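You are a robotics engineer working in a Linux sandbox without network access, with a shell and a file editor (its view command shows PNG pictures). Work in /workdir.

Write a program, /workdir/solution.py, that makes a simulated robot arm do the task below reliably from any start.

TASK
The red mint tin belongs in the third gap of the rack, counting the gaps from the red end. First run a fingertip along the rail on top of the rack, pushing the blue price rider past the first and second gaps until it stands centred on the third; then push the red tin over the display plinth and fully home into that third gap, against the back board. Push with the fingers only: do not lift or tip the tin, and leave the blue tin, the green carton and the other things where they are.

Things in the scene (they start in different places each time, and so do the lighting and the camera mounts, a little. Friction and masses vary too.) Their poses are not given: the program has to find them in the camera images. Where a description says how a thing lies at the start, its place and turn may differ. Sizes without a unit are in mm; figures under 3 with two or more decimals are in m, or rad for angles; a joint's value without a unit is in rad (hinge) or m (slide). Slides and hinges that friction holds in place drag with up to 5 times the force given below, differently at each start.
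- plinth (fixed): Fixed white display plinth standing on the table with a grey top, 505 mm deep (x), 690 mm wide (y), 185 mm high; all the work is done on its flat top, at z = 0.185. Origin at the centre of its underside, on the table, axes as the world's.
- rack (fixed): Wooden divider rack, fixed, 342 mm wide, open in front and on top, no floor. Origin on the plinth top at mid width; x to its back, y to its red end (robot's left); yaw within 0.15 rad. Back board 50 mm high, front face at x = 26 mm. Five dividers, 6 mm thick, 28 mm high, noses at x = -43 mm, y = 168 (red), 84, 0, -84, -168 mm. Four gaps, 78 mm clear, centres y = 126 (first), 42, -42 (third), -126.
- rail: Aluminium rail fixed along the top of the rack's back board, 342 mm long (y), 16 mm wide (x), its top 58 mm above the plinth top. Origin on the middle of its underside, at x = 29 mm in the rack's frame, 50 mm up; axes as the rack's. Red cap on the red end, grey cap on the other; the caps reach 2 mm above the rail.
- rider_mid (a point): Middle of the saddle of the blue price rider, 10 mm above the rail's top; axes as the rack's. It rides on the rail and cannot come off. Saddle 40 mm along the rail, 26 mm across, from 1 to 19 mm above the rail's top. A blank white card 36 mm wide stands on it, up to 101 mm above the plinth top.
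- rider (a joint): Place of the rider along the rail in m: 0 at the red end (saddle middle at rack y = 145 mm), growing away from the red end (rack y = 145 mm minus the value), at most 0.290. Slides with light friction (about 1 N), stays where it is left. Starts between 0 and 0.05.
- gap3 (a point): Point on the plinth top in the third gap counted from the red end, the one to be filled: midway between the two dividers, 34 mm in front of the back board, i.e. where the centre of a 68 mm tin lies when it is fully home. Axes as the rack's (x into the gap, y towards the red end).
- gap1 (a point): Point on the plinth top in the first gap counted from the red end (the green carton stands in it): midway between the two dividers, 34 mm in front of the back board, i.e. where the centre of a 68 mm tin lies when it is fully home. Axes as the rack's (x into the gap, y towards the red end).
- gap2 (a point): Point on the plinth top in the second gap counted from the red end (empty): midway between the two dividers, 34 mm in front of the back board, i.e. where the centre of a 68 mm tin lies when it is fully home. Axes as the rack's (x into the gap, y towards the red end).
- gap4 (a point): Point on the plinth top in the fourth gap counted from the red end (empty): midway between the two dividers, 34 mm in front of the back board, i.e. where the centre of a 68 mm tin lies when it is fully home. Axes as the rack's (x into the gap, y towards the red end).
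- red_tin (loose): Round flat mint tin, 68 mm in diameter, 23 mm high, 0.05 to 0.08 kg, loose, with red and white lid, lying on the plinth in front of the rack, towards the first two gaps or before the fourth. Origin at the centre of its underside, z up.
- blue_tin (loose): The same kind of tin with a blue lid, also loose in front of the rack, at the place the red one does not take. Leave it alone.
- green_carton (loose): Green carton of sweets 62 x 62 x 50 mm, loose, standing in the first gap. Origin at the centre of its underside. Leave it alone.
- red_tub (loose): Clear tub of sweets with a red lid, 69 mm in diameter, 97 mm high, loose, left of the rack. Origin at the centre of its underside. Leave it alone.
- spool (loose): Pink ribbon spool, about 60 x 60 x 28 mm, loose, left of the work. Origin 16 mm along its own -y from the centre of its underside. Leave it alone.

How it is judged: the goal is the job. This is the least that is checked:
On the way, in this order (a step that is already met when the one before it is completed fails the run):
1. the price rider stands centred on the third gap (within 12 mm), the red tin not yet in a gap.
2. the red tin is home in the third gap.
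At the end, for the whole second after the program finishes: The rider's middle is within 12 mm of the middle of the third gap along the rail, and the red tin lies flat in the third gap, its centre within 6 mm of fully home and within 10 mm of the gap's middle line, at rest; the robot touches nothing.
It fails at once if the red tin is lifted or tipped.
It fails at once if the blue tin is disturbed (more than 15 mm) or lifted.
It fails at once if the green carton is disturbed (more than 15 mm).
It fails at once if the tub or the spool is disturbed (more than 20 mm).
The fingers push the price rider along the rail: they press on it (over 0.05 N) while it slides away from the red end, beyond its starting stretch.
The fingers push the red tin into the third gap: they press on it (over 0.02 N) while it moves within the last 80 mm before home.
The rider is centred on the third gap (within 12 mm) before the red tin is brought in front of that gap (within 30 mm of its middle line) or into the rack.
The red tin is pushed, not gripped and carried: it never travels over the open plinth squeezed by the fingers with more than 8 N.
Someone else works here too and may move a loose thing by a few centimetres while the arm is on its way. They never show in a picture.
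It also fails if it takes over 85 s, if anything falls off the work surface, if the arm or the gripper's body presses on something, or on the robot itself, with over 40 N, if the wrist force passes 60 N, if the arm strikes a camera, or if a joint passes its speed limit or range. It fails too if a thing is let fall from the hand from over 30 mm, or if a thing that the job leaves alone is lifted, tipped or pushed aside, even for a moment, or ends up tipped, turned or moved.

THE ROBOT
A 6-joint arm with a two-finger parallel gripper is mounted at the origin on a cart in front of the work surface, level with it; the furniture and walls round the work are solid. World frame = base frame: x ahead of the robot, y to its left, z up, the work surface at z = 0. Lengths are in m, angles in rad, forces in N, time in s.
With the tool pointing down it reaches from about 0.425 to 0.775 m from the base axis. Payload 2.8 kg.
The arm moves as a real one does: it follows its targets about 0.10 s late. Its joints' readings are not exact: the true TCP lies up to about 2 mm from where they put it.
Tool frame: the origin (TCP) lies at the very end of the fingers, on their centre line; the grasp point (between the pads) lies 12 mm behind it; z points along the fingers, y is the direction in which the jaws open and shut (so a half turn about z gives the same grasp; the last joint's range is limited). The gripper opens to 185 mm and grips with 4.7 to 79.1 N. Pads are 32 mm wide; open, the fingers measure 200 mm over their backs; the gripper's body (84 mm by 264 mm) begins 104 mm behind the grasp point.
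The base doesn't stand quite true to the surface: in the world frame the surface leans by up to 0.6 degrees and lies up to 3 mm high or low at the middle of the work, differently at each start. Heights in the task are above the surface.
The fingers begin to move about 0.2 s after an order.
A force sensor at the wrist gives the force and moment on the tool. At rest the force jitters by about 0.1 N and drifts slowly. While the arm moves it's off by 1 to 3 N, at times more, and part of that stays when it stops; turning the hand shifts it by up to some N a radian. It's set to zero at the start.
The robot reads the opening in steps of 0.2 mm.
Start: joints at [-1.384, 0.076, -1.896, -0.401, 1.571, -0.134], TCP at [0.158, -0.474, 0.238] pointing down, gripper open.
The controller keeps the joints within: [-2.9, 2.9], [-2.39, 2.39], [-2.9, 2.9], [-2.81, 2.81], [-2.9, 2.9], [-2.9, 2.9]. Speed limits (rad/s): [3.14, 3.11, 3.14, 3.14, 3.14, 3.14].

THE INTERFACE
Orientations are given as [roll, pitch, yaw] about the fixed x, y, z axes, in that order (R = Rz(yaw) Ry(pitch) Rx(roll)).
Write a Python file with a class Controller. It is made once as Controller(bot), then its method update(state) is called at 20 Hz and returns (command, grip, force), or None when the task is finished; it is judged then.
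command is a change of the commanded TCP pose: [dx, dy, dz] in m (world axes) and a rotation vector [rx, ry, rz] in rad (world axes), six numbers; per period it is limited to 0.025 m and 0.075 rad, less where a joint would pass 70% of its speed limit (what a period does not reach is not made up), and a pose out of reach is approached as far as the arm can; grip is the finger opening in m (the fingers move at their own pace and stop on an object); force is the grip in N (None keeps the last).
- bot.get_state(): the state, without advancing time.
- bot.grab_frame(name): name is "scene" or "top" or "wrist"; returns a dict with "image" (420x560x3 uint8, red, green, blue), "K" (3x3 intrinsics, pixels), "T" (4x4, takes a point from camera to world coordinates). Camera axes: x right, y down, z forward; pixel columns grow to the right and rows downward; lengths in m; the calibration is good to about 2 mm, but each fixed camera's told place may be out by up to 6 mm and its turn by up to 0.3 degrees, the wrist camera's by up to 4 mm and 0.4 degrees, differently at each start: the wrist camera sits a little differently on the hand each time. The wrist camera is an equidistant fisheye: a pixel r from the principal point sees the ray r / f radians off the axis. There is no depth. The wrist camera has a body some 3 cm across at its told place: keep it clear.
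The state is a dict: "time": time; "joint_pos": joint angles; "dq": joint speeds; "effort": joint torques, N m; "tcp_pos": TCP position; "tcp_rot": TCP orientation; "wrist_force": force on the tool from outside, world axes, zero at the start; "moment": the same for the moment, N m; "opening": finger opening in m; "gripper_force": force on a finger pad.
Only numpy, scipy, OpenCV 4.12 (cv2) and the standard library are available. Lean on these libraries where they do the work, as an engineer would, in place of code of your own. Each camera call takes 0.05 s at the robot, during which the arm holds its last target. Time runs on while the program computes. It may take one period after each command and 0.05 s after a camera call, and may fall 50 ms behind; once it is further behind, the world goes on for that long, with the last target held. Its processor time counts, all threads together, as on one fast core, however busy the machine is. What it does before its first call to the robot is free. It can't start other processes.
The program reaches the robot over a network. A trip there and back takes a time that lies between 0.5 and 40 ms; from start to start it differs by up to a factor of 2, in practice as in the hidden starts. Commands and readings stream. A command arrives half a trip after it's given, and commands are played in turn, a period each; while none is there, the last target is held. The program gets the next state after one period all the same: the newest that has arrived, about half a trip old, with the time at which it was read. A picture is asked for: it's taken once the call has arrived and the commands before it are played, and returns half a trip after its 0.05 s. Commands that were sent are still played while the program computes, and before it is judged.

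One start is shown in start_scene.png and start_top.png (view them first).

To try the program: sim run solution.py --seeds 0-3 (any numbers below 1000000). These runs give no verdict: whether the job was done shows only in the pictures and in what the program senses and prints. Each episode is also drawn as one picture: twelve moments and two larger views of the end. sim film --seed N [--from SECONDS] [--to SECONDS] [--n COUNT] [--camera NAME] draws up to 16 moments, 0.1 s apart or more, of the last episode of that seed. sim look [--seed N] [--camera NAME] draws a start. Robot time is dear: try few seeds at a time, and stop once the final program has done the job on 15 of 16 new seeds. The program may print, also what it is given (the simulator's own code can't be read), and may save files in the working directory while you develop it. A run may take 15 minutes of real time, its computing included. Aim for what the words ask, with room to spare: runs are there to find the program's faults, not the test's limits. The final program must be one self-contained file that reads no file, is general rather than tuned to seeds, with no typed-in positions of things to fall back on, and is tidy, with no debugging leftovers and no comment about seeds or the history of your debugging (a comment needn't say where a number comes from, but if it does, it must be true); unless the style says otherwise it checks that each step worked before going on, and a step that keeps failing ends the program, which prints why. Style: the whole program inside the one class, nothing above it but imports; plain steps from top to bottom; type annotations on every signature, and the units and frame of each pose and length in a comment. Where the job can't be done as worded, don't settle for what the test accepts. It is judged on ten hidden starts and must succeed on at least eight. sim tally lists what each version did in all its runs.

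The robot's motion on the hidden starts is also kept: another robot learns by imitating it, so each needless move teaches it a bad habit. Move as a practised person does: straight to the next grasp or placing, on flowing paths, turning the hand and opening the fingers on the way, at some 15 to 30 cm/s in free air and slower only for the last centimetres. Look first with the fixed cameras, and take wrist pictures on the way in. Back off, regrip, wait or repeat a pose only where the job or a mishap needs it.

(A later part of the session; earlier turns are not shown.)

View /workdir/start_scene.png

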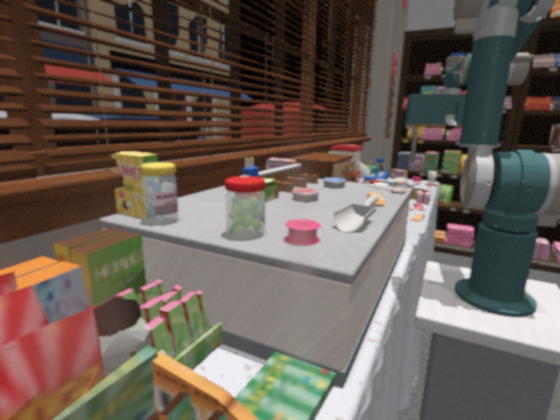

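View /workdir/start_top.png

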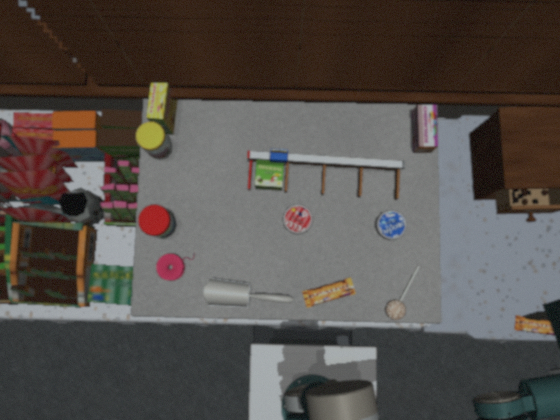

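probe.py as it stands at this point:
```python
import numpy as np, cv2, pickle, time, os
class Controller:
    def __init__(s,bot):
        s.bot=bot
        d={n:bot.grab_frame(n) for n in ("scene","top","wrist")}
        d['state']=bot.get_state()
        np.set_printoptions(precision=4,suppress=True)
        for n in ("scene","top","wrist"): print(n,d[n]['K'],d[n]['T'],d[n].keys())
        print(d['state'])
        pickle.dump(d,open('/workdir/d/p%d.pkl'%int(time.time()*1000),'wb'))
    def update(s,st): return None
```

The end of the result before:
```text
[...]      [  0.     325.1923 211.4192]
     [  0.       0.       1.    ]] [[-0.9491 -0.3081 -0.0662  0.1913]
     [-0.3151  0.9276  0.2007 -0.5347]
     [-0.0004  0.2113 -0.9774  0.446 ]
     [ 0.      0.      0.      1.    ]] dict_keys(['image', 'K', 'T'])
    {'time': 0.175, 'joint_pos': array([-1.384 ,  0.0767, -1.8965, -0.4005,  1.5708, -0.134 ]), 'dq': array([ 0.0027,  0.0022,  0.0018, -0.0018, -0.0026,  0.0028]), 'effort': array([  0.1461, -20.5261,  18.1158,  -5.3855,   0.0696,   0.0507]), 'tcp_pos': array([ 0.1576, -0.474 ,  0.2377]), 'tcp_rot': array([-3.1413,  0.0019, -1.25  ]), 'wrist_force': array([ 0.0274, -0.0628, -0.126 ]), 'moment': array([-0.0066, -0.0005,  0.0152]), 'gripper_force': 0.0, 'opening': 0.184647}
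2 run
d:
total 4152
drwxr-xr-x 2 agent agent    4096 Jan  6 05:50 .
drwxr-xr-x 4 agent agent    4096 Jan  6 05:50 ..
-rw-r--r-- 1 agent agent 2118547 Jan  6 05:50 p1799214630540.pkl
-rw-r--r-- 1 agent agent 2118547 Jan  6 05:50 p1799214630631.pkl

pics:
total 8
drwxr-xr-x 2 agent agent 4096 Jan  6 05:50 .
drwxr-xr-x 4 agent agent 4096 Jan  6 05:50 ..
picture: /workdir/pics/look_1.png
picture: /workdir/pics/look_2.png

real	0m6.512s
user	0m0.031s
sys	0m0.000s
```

```bash
cd /workdir; sed -i '/print/d' probe.py; sim run probe.py --seeds 2-11 | tail -3; python3 -c "
import pickle,glob,cv2,numpy as np
fs=sorted(glob.glob('d/p*.pkl'))
ims=[]
for f in fs:
    d=pickle.load(open(f,'rb'))
    ims.append(cv2.resize(d['top']['image'][70:350,110:470,::-1],None,fx=1.5,fy=1.5,interpolation=cv2.INTER_CUBIC))
cv2.imwrite('m.png',np.vstack([np.hstack(ims[i:i+3]) for i in range(0,12,3)]))
"
```

View /workdir/m.png

View /workdir/pics/look_1.png

```text
seed 11: ran (1.49 s)
  peaks (forces smoothed over 0.04 s; joint_speed as a share of its limit): {'wrist_N': 0.16, 'joint_speed': 0.0}
10 run
```

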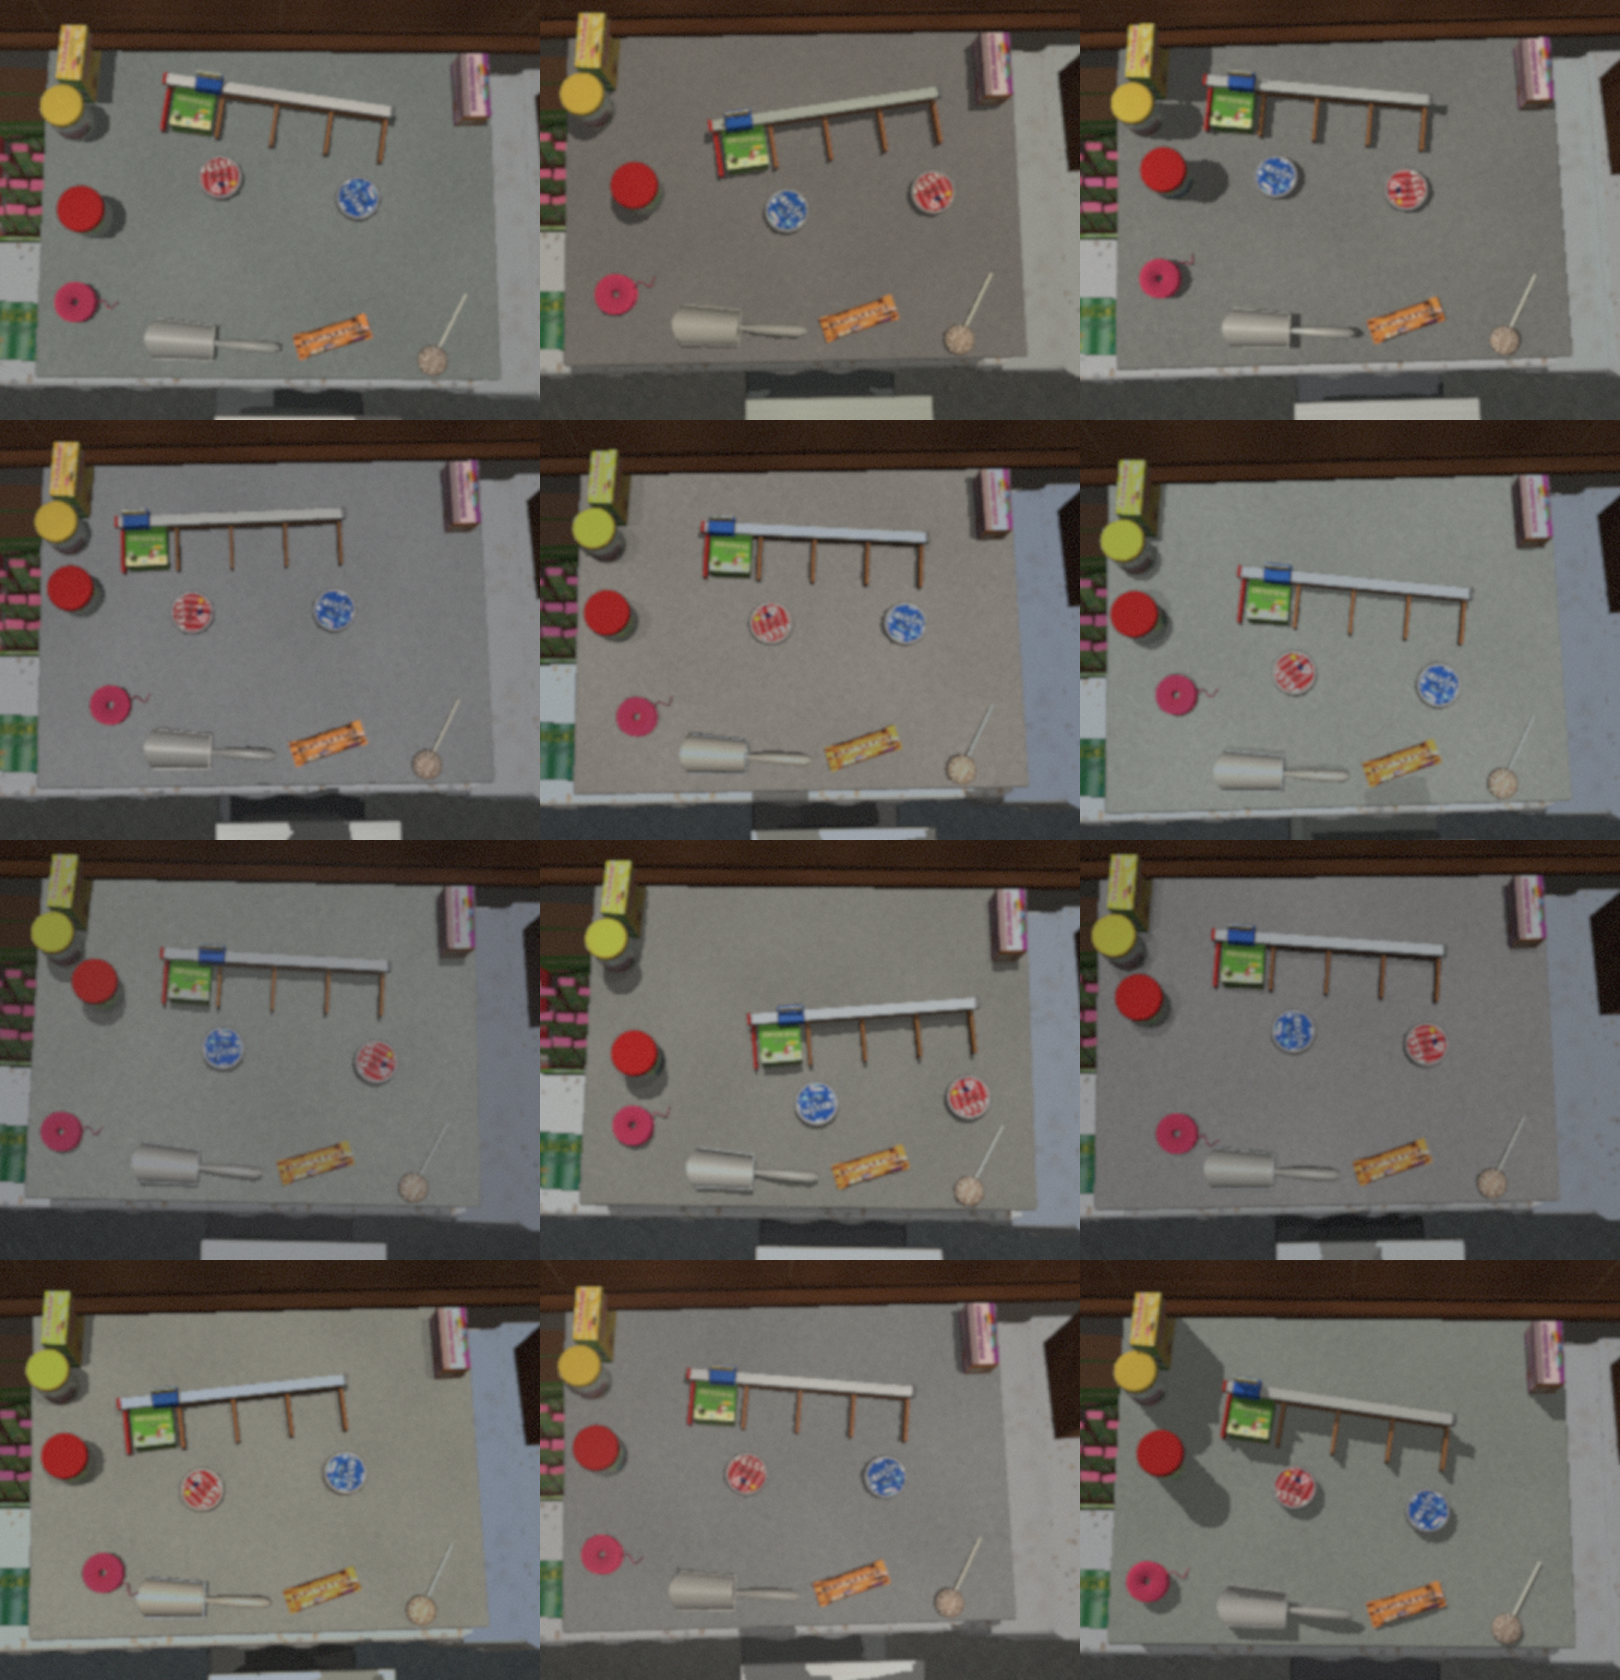

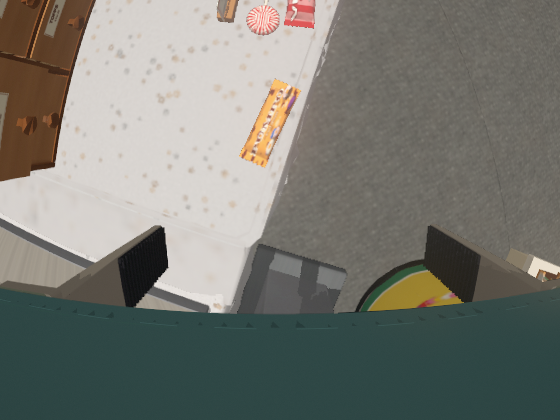

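```bash
cd /workdir; cat > top.py <<'E'
import pickle,glob,cv2,numpy as np,time
PL=0.185
def proj(f,P,fish=False):
    T=f['T'];K=f['K'];c=(P-T[:3,3])@T[:3,:3]
    if fish:
        r=np.hypot(c[...,0],c[...,1]);s=np.arctan2(r,c[...,2])/np.maximum(r,1e-9)
    else: s=1/c[...,2]
    return c[...,:2]*s[...,None]*K[0,0]+K[:2,2]
def ortho(f,z,xs,ys,fish=False):
    X,Y=np.meshgrid(xs,ys,indexing='ij');uv=proj(f,np.stack([X,Y,np.full_like(X,z)],-1),fish).astype(np.float32)
    return cv2.remap(f['image'],uv[...,0],uv[...,1],cv2.INTER_LINEAR).astype(np.float32)
def rack(f):
    st=.002;xs=np.arange(.3,.8,st);ys=np.arange(-.36,.36,st)
    o=ortho(f,PL+.028,xs,ys);o/=np.median(o[::4,::4].reshape(-1,3),0)
    w=np.clip((o[...,0]-o[...,2])/(o.sum(-1)+.3),0,.2)
    w=cv2.GaussianBlur(w,(0,0),.7)
    w=w-cv2.morphologyEx(w,cv2.MORPH_OPEN,np.ones((1,9)))
    a,b=np.meshgrid(np.arange(-40,41)*st,np.arange(-95,96)*st,indexing='ij')
    best=(-1,)
    for yaw in np.arange(-.18,.181,.015):
        u=a*np.cos(yaw)+b*np.sin(yaw);v=-a*np.sin(yaw)+b*np.cos(yaw)
        d=np.abs(v-np.clip(np.round(v/.084),-2,2)*.084)
        t=(np.clip(1.3-d/.004,0,1)*((u>-.043)&(u<.02))).astype(np.float32)
        r=cv2.matchTemplate(w,t,cv2.TM_CCOEFF_NORMED);_,m,_,l=cv2.minMaxLoc(r)
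        if m>best[0]:best=(m,xs[l[1]+40],ys[l[0]+95],yaw)
    return best
if __name__=='__main__':
  ims=[]
  for fn in sorted(glob.glob('d/p*.pkl')):
    f=pickle.load(open(fn,'rb'))['top'];t=time.time();b=rack(f);print(np.round(b,3),time.time()-t)
    _,x,y,yaw=b
    a,c=np.meshgrid(np.arange(.07,-.2,-.0008),np.arange(.21,-.21,-.0008),indexing='ij')
    P=np.stack([x+a*np.cos(yaw)-c*np.sin(yaw),y+a*np.sin(yaw)+c*np.cos(yaw),a*0+PL+.025],-1);uv=proj(f,P).astype(np.float32)
    ims.append(cv2.remap(f['image'],uv[...,0],uv[...,1],cv2.INTER_CUBIC)[...,::-1])
  cv2.imwrite('m.png',np.vstack([np.hstack(ims[i:i+3]) for i in range(0,12,3)]))
E
python3 top.py
```

View /workdir/m.png

```text
[ 0.876  0.616  0.066 -0.135] 0.0670309066772461
[0.843 0.562 0.03  0.135] 0.036956071853637695
[ 0.866  0.614  0.106 -0.135] 0.033861398696899414
[0.857 0.596 0.118 0.03 ] 0.03359627723693848
[ 0.834  0.584  0.048 -0.075] 0.032930612564086914
[ 0.869  0.518  0.048 -0.135] 0.035341739654541016
[ 0.895  0.562  0.046 -0.045] 0.03361368179321289
[ 0.867  0.496 -0.004  0.09 ] 0.03258371353149414
[ 0.879  0.584  0.07  -0.075] 0.034285783767700195
[0.875 0.558 0.104 0.105] 0.032601356506347656
[ 0.867  0.562  0.054 -0.105] 0.033904314041137695
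[ 0.827  0.54   0.086 -0.135] 0.03238272666931152
```

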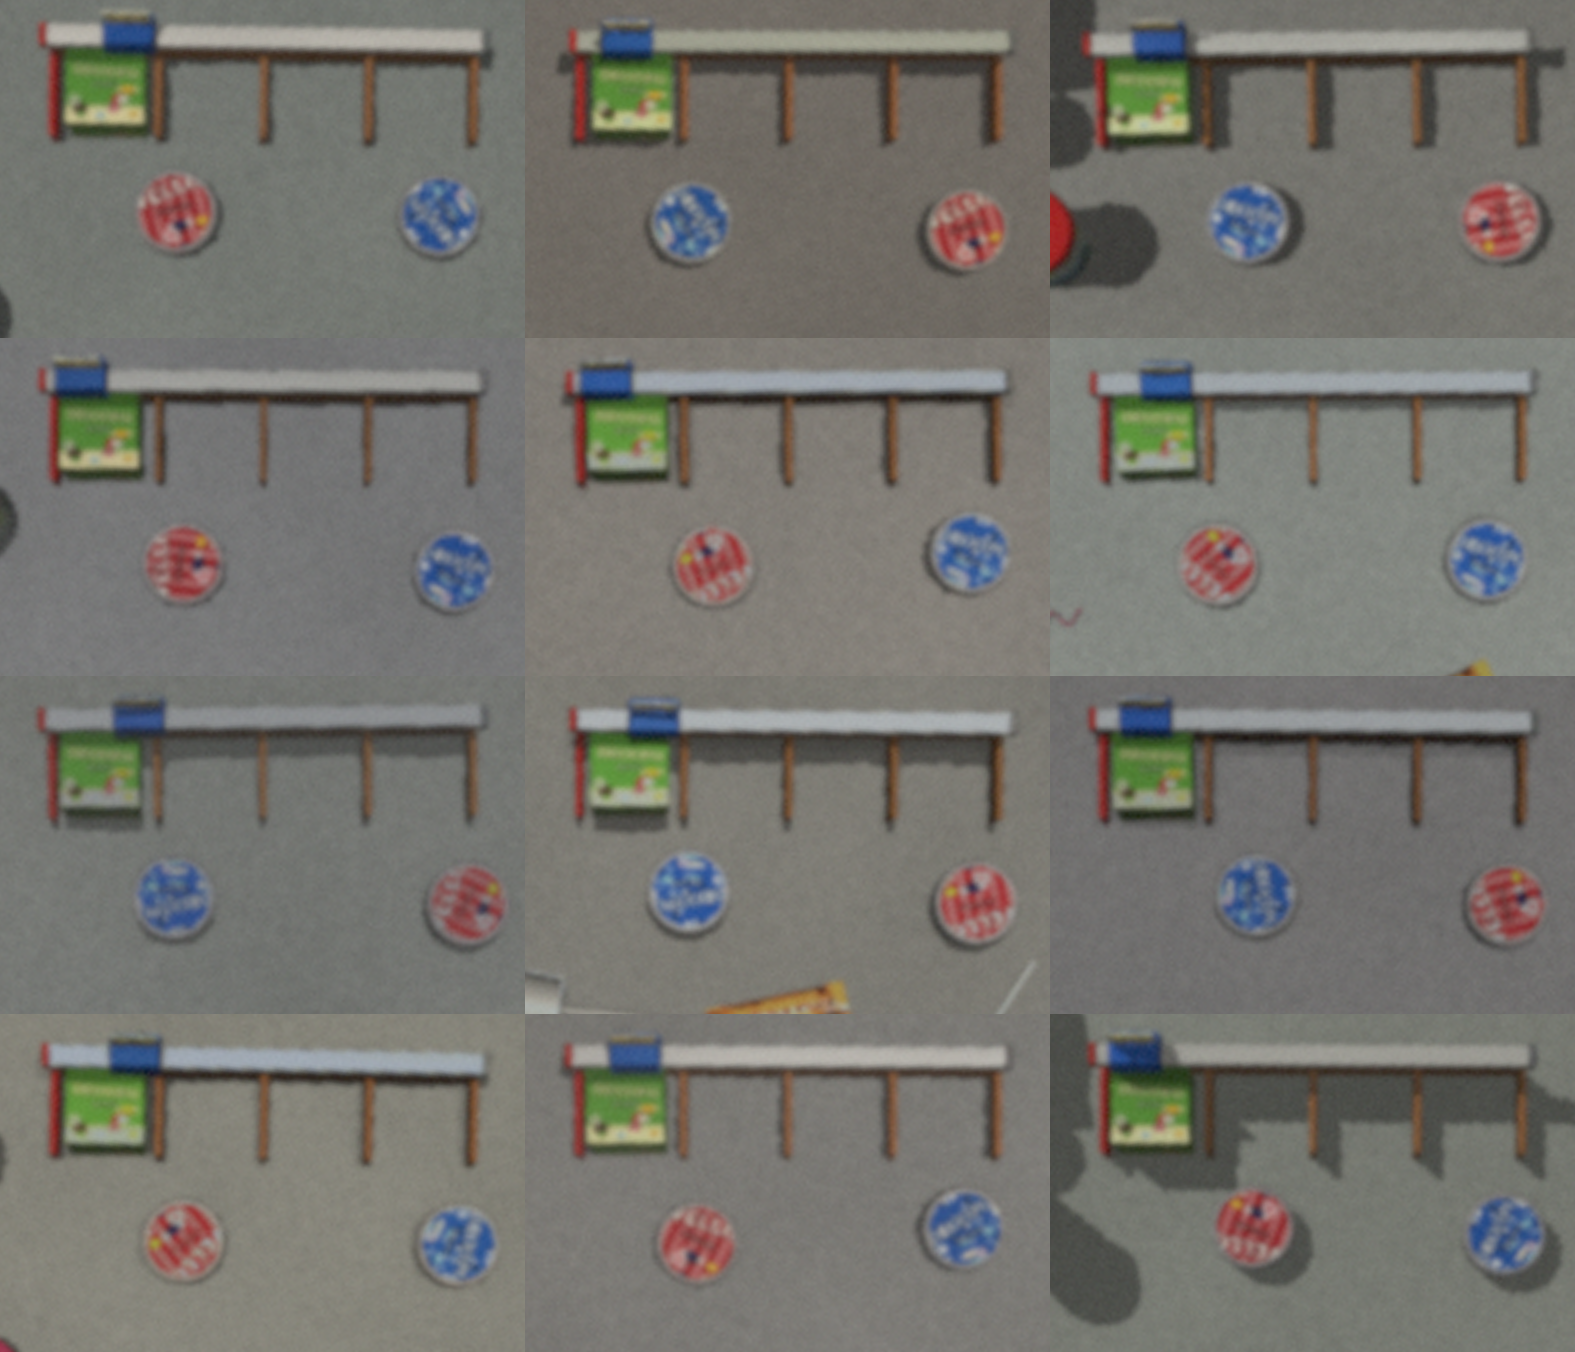

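```bash
cd /workdir; cat > probe2.py <<'E'
import numpy as np, cv2, pickle, time
from scipy.spatial.transform import Rotation as Ro
E
sed -n '/^PL/,/return best/p' top.py >> probe2.py
cat >> probe2.py <<'E'
class Controller:
    def __init__(s,bot):
        s.bot=bot;s.fr=[];s.log=[]
        s.top=bot.grab_frame('top');s.r=rack(s.top);s.st=bot.get_state()
        s.p=np.array(s.st['tcp_pos']);s.R=Ro.from_euler('xyz',s.st['tcp_rot']);s.g=s.run();s.grip=0.185
    def shot(s,tag,names=('wrist',)):
        for n in names:
            f=s.bot.grab_frame(n);f['tag']=tag;f['name']=n;f['st']=s.bot.get_state();s.fr.append(f)
    def go(s,p,yaw,T,shots=()):
        p0=s.p.copy();R0=s.R;rv=(Ro.from_euler('xyz',[np.pi,0,yaw])*R0.inv()).as_rotvec();n=int(T*20)
        for i in range(1,n+1):
            u=i/n;u=u*u*(3-2*u);q=p0+(np.array(p)-p0)*u;R=Ro.from_rotvec(rv*u)*R0
            c=np.r_[q-s.p,(R*s.R.inv()).as_rotvec()];s.p=q;s.R=R;yield c
            if i in shots:s.shot('moving')
    def wait(s,n):
        for i in range(n):yield np.zeros(6)
    def run(s):
        _,x,y,a=s.r
        W=lambda u,v,z:[x+u*np.cos(a)-v*np.sin(a),y+u*np.sin(a)+v*np.cos(a),PL+z]
        s.shot('start')
        yield from s.go([.25,-.45,.36],-1.25,1.0)
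        s.grip=0
        yield from s.go(W(.029,.19,.15),a-np.pi/2,3.5,(42,50,58,64))
        yield from s.wait(8);s.shot('a',('wrist','scene','top'))
        yield from s.go(W(.029,.20,.085),a-np.pi/2,.8)
        yield from s.wait(8);s.shot('b',('wrist','scene'))
        yield from s.go(W(.029,.20,.13),a-np.pi/2,.6)
        yield from s.go(W(.029,.19,.13),a,1.7)
        yield from s.wait(8);s.shot('c',('wrist','scene','top'))
        s.grip=.042
        yield from s.go(W(-.12,.15,.06),a-np.pi/2,1.8)
        yield from s.wait(8);s.shot('d',('wrist','scene','top'))
        yield from s.go(W(-.16,-.042,.06),a,1.8)
        yield from s.wait(8);s.shot('e',('wrist','scene','top'))
        print(s.p,s.st['tcp_pos'],s.st['joint_pos'])
        yield from s.go(W(-.06,-.042,.012),a,1.8)
        yield from s.wait(8);s.shot('f',('wrist','scene','top'))
        pickle.dump((s.top,s.r,s.fr,s.log),open('/workdir/d/q%d.pkl'%int(time.time()*1000),'wb'))
    def update(s,st):
        s.st=st;s.log.append((st,s.p.copy()));c=next(s.g,None)
        return None if c is None else (c,s.grip,20)
E
sim run probe2.py --seeds 7; sim run probe2.py --seeds 11; python3 -c "
import pickle,glob,cv2,numpy as np
for k,fn in enumerate(sorted(glob.glob('d/q*.pkl'))):
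  top,r,fr,log=pickle.load(open(fn,'rb'))
  for n in ('wrist','scene','top'):
    ims=[f['image'][...,::-1] for f in fr if f['name']==n]
    while len(ims)%3: ims.append(ims[0]*0)
    cv2.imwrite(f'm{n}{k}.png',np.vstack([np.hstack(ims[i:i+3]) for i in range(0,len(ims),3)]))
"
```

View /workdir/mwrist0.png

View /workdir/mscene0.png

View /workdir/mtop0.png

```text
seed 7: ran (18.11 s)
  peaks (forces smoothed over 0.04 s; joint_speed as a share of its limit): {'wrist_N': 3.25, 'joint_speed': 0.52}
  printed:
    [0.42130274 0.04010682 0.245     ] [0.42173213 0.04014934 0.24593233] [-0.06326217 -0.14953489 -2.0831568  -0.36570835  1.57047779  0.01084468]
seed 7 drawn, picture: /workdir/pics/film_13_7.png
1 run
seed 11: ran (18.2 s)
  peaks (forces smoothed over 0.04 s; joint_speed as a share of its limit): {'wrist_N': 3.41, 'joint_speed': 0.52}
  printed:
    [0.37580299 0.06591659 0.245     ] [0.37623121 0.06594073 0.24593012] [-1.89846380e-03 -2.78375399e-01 -2.17385767e+00 -3.27488756e-01
      1.57020585e+00  1.32178618e-01]
seed 11 drawn, picture: /workdir/pics/film_14_11.png
1 run
```

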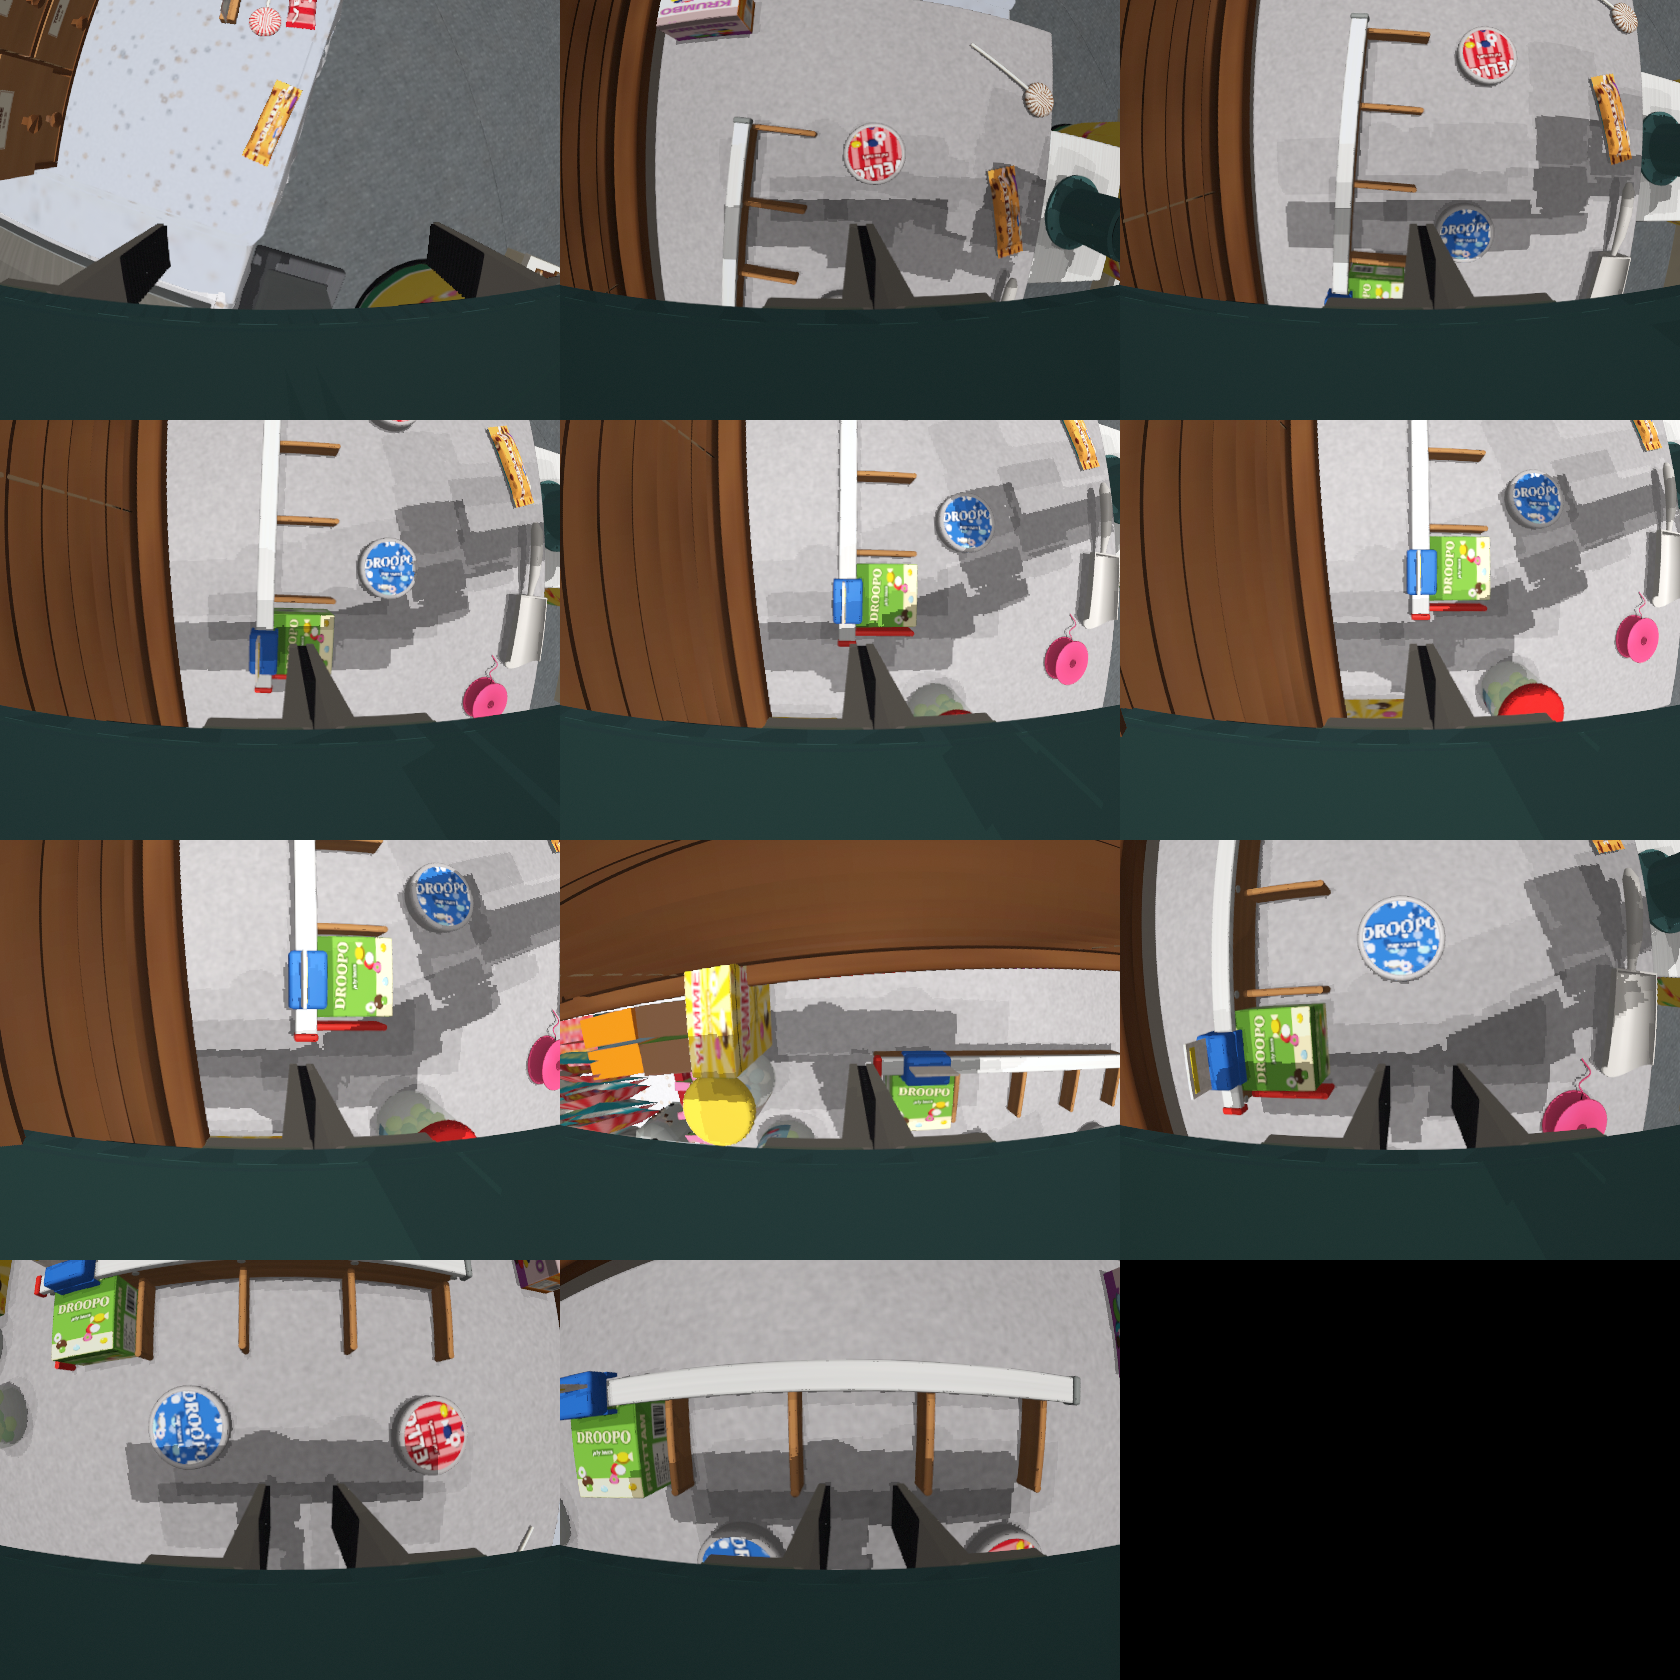

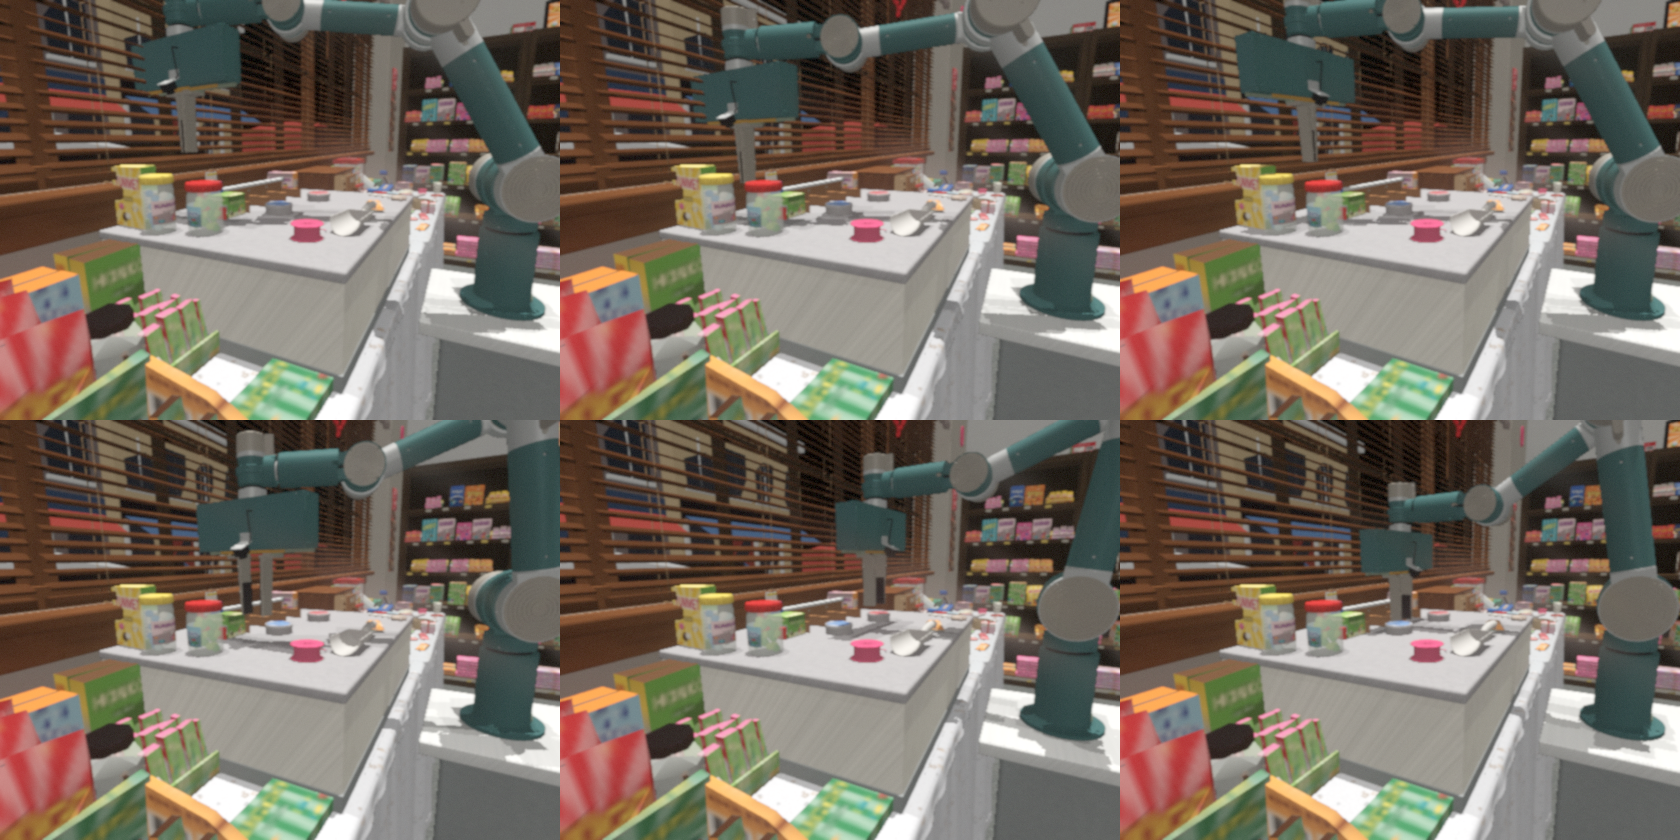

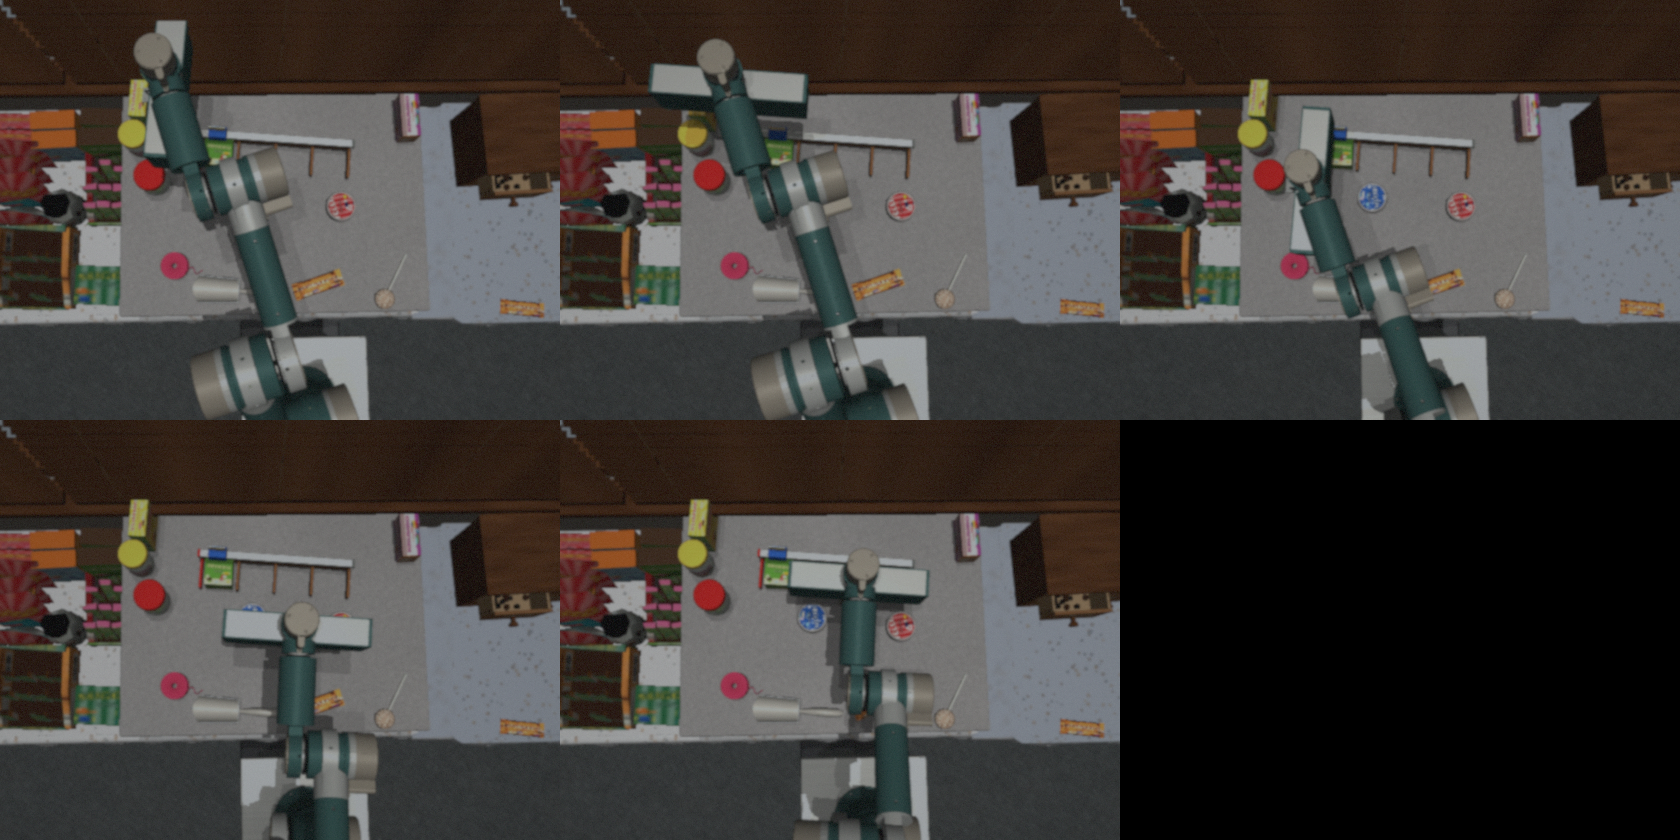

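```bash
cd /workdir; cat > a.py <<'E'
from top import *
from scipy.spatial.transform import Rotation as Ro
np.set_printoptions(precision=4,suppress=True)
Q=[pickle.load(open(fn,'rb')) for fn in sorted(glob.glob('d/q*.pkl'))]
top,r,fr,log=Q[0]
g=lambda t,n:[f for f in fr if f['tag']==t and f['name']==n][0]
# wall plane sweep: rows = z, cols = y
rows=[]
for x in (.78,.80,.82,.84,.86):
    Z,Y=np.meshgrid(np.arange(.55,.15,-.001),np.arange(.05,.11,.001),indexing='ij')
    r_=[]
    for f,fish,dy in ((top,0,0),(g('d','scene'),0,0.3),(g('a','wrist'),1,.1),(g('b','wrist'),1,.1),(g('c','wrist'),1,.1)):
        uv=proj(f,np.stack([Y*0+x,Y+dy,Z],-1),fish).astype(np.float32)
        r_.append(cv2.remap(f['image'],uv[...,0],uv[...,1],cv2.INTER_CUBIC)[...,::-1])
    rows.append(np.hstack(r_+[r_[0][:,:10]*0]))
cv2.imwrite('m.png',cv2.convertScaleAbs(np.hstack(rows),alpha=2))
ims=[]
for q in Q:
  fr=q[2];row=[]
  for t in('start','b','f'):
    f=g(t,'wrist');st=f['st'];R=Ro.from_euler('xyz',st['tcp_rot']).as_matrix()
    print(R.T@(f['T'][:3,3]-st['tcp_pos']),st['opening'])
    x0=130 if t=='start' else 240
    im=cv2.resize(f['image'][205:315,x0:x0+130,::-1],None,fx=4,fy=4,interpolation=cv2.INTER_CUBIC)
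    for s in(-1,1):
      for xx in(.016,-.016):
        u=proj(f,st['tcp_pos']+R@np.array([xx,s*st['opening']/2,0]),1)
        cv2.circle(im,(int((u[0]-x0+.5)*4),int((u[1]-205+.5)*4)),2,(0,0,255),-1)
    row.append(cv2.convertScaleAbs(im,alpha=1.5))
  ims.append(np.hstack(row))
cv2.imwrite('m2.png',np.vstack(ims))
E
python3 a.py
```

View /workdir/m.png

View /workdir/m2.png

View /workdir/pics/film_13_7.png

```text
[ 0.0679 -0.0129 -0.2084] 0.184647
[ 0.0679 -0.013  -0.2085] 0.000549
[ 0.0679 -0.0129 -0.2084] 0.04209
[ 0.0679 -0.013  -0.2084] 0.184647
[ 0.0679 -0.0129 -0.2084] 0.000549
[ 0.0679 -0.013  -0.2084] 0.04209
```

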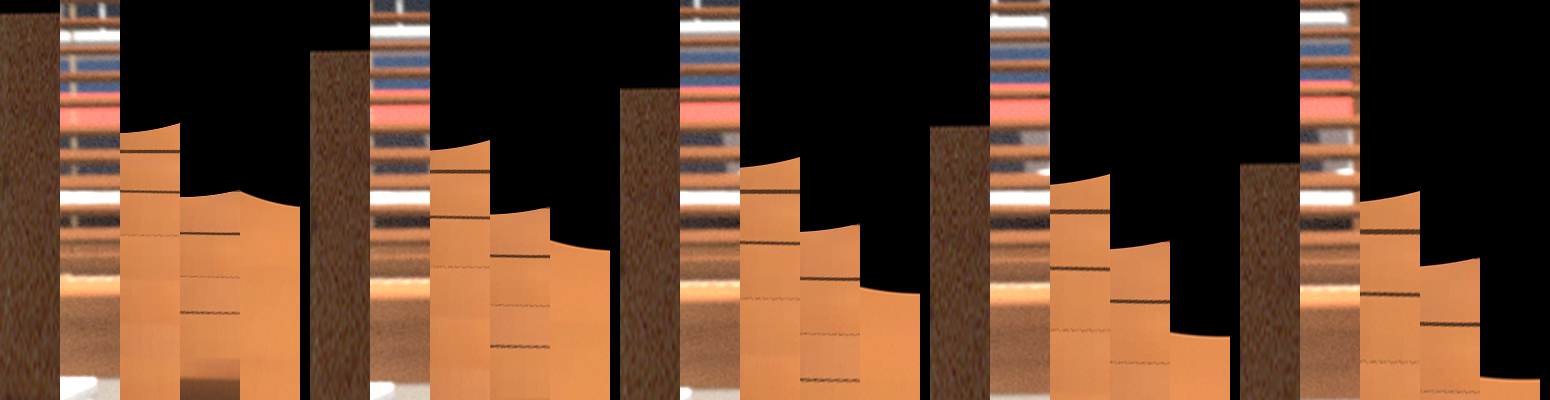

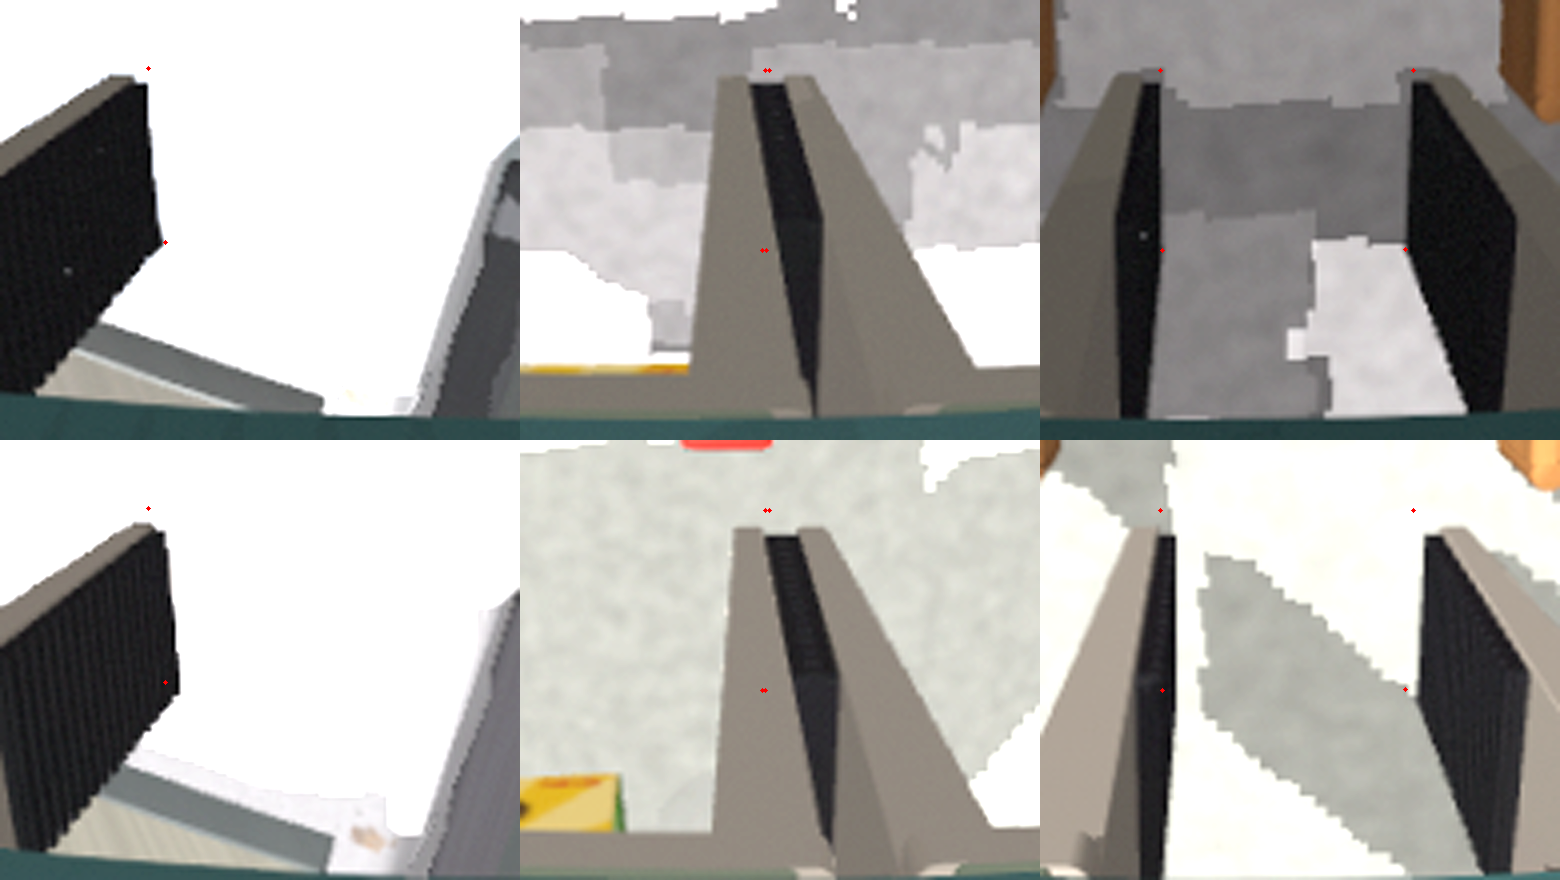

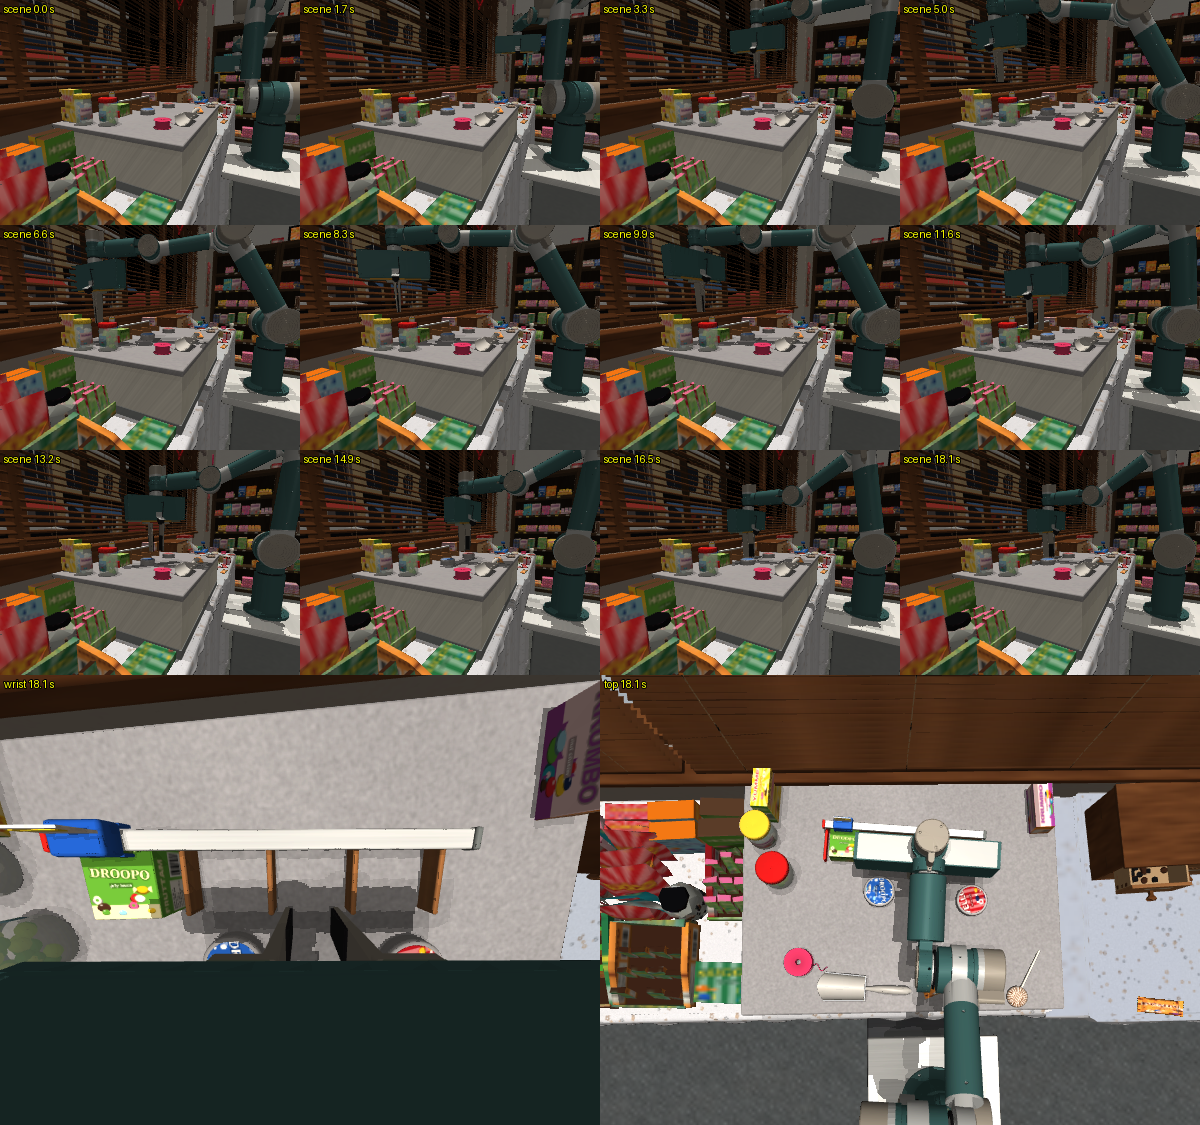

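```bash
cd /workdir; cat > a2.py <<'E'
from top import *
np.set_printoptions(precision=4,suppress=True)
Q=[pickle.load(open(fn,'rb')) for fn in sorted(glob.glob('d/q*.pkl'))]
top,r,fr,log=Q[0]
W=[f for f in fr if f['name']=='wrist']
def ray(f,u,v,fish=1):
    d=(np.array([u,v])-f['K'][:2,2])/f['K'][0,0]
    if fish:
        t=np.hypot(*d);d=np.r_[d/t*np.sin(t),np.cos(t)]
    else:d=np.r_[d,1]
    return f['T'][:3,3],f['T'][:3,:3]@d
def tri(rs,ax):
    A=[];b=[]
    for o,d in rs:
        n=np.array([-d[ax[1]],d[ax[0]]]);n/=np.linalg.norm(n);A.append(n);b.append(n@o[list(ax)])
    x=np.linalg.lstsq(np.array(A),np.array(b),rcond=None)[0];return x,np.array(A)@x-b
print('cord',tri([ray(W[2],1170-1120,205),ray(W[3],60,490-420),ray(W[4],690-560,440-420)],(0,1)))
for i,u,v in((2,10,218),(2,85,195),(3,5,55),(3,128,91)):
    o,d=ray(W[i],u,v);print(o,[o+d*(x-o[0])/d[0] for x in(.82,.85)])
# sill edge
print('sill',tri([ray(W[1],96,200),ray(W[3],170,160),ray(W[5],200,160),ray(W[6],187,160),ray(W[7],280,133),ray(top,280,93,0)],(0,2)))
E
python3 a2.py
```

```text
cord (array([0.7201, 0.0647]), array([-0.0003,  0.0007, -0.0005]))
[0.5515 0.026  0.55  ] [array([0.82  , 0.0877, 0.3128]), array([0.85  , 0.0946, 0.2863])]
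[0.5515 0.026  0.55  ] [array([0.82  , 0.0896, 0.164 ]), array([0.85  , 0.0967, 0.1209])]
[0.5972 0.1166 0.547 ] [array([0.82  , 0.0203, 0.3491]), array([0.85  , 0.0074, 0.3224])]
[0.5972 0.1166 0.547 ] [array([0.82  , 0.0229, 0.0998]), array([0.85  , 0.0102, 0.0396])]
sill (array([0.7127, 0.2216]), array([ 0.0078, -0.0007, -0.0056, -0.0013,  0.0076, -0.0073]))
```

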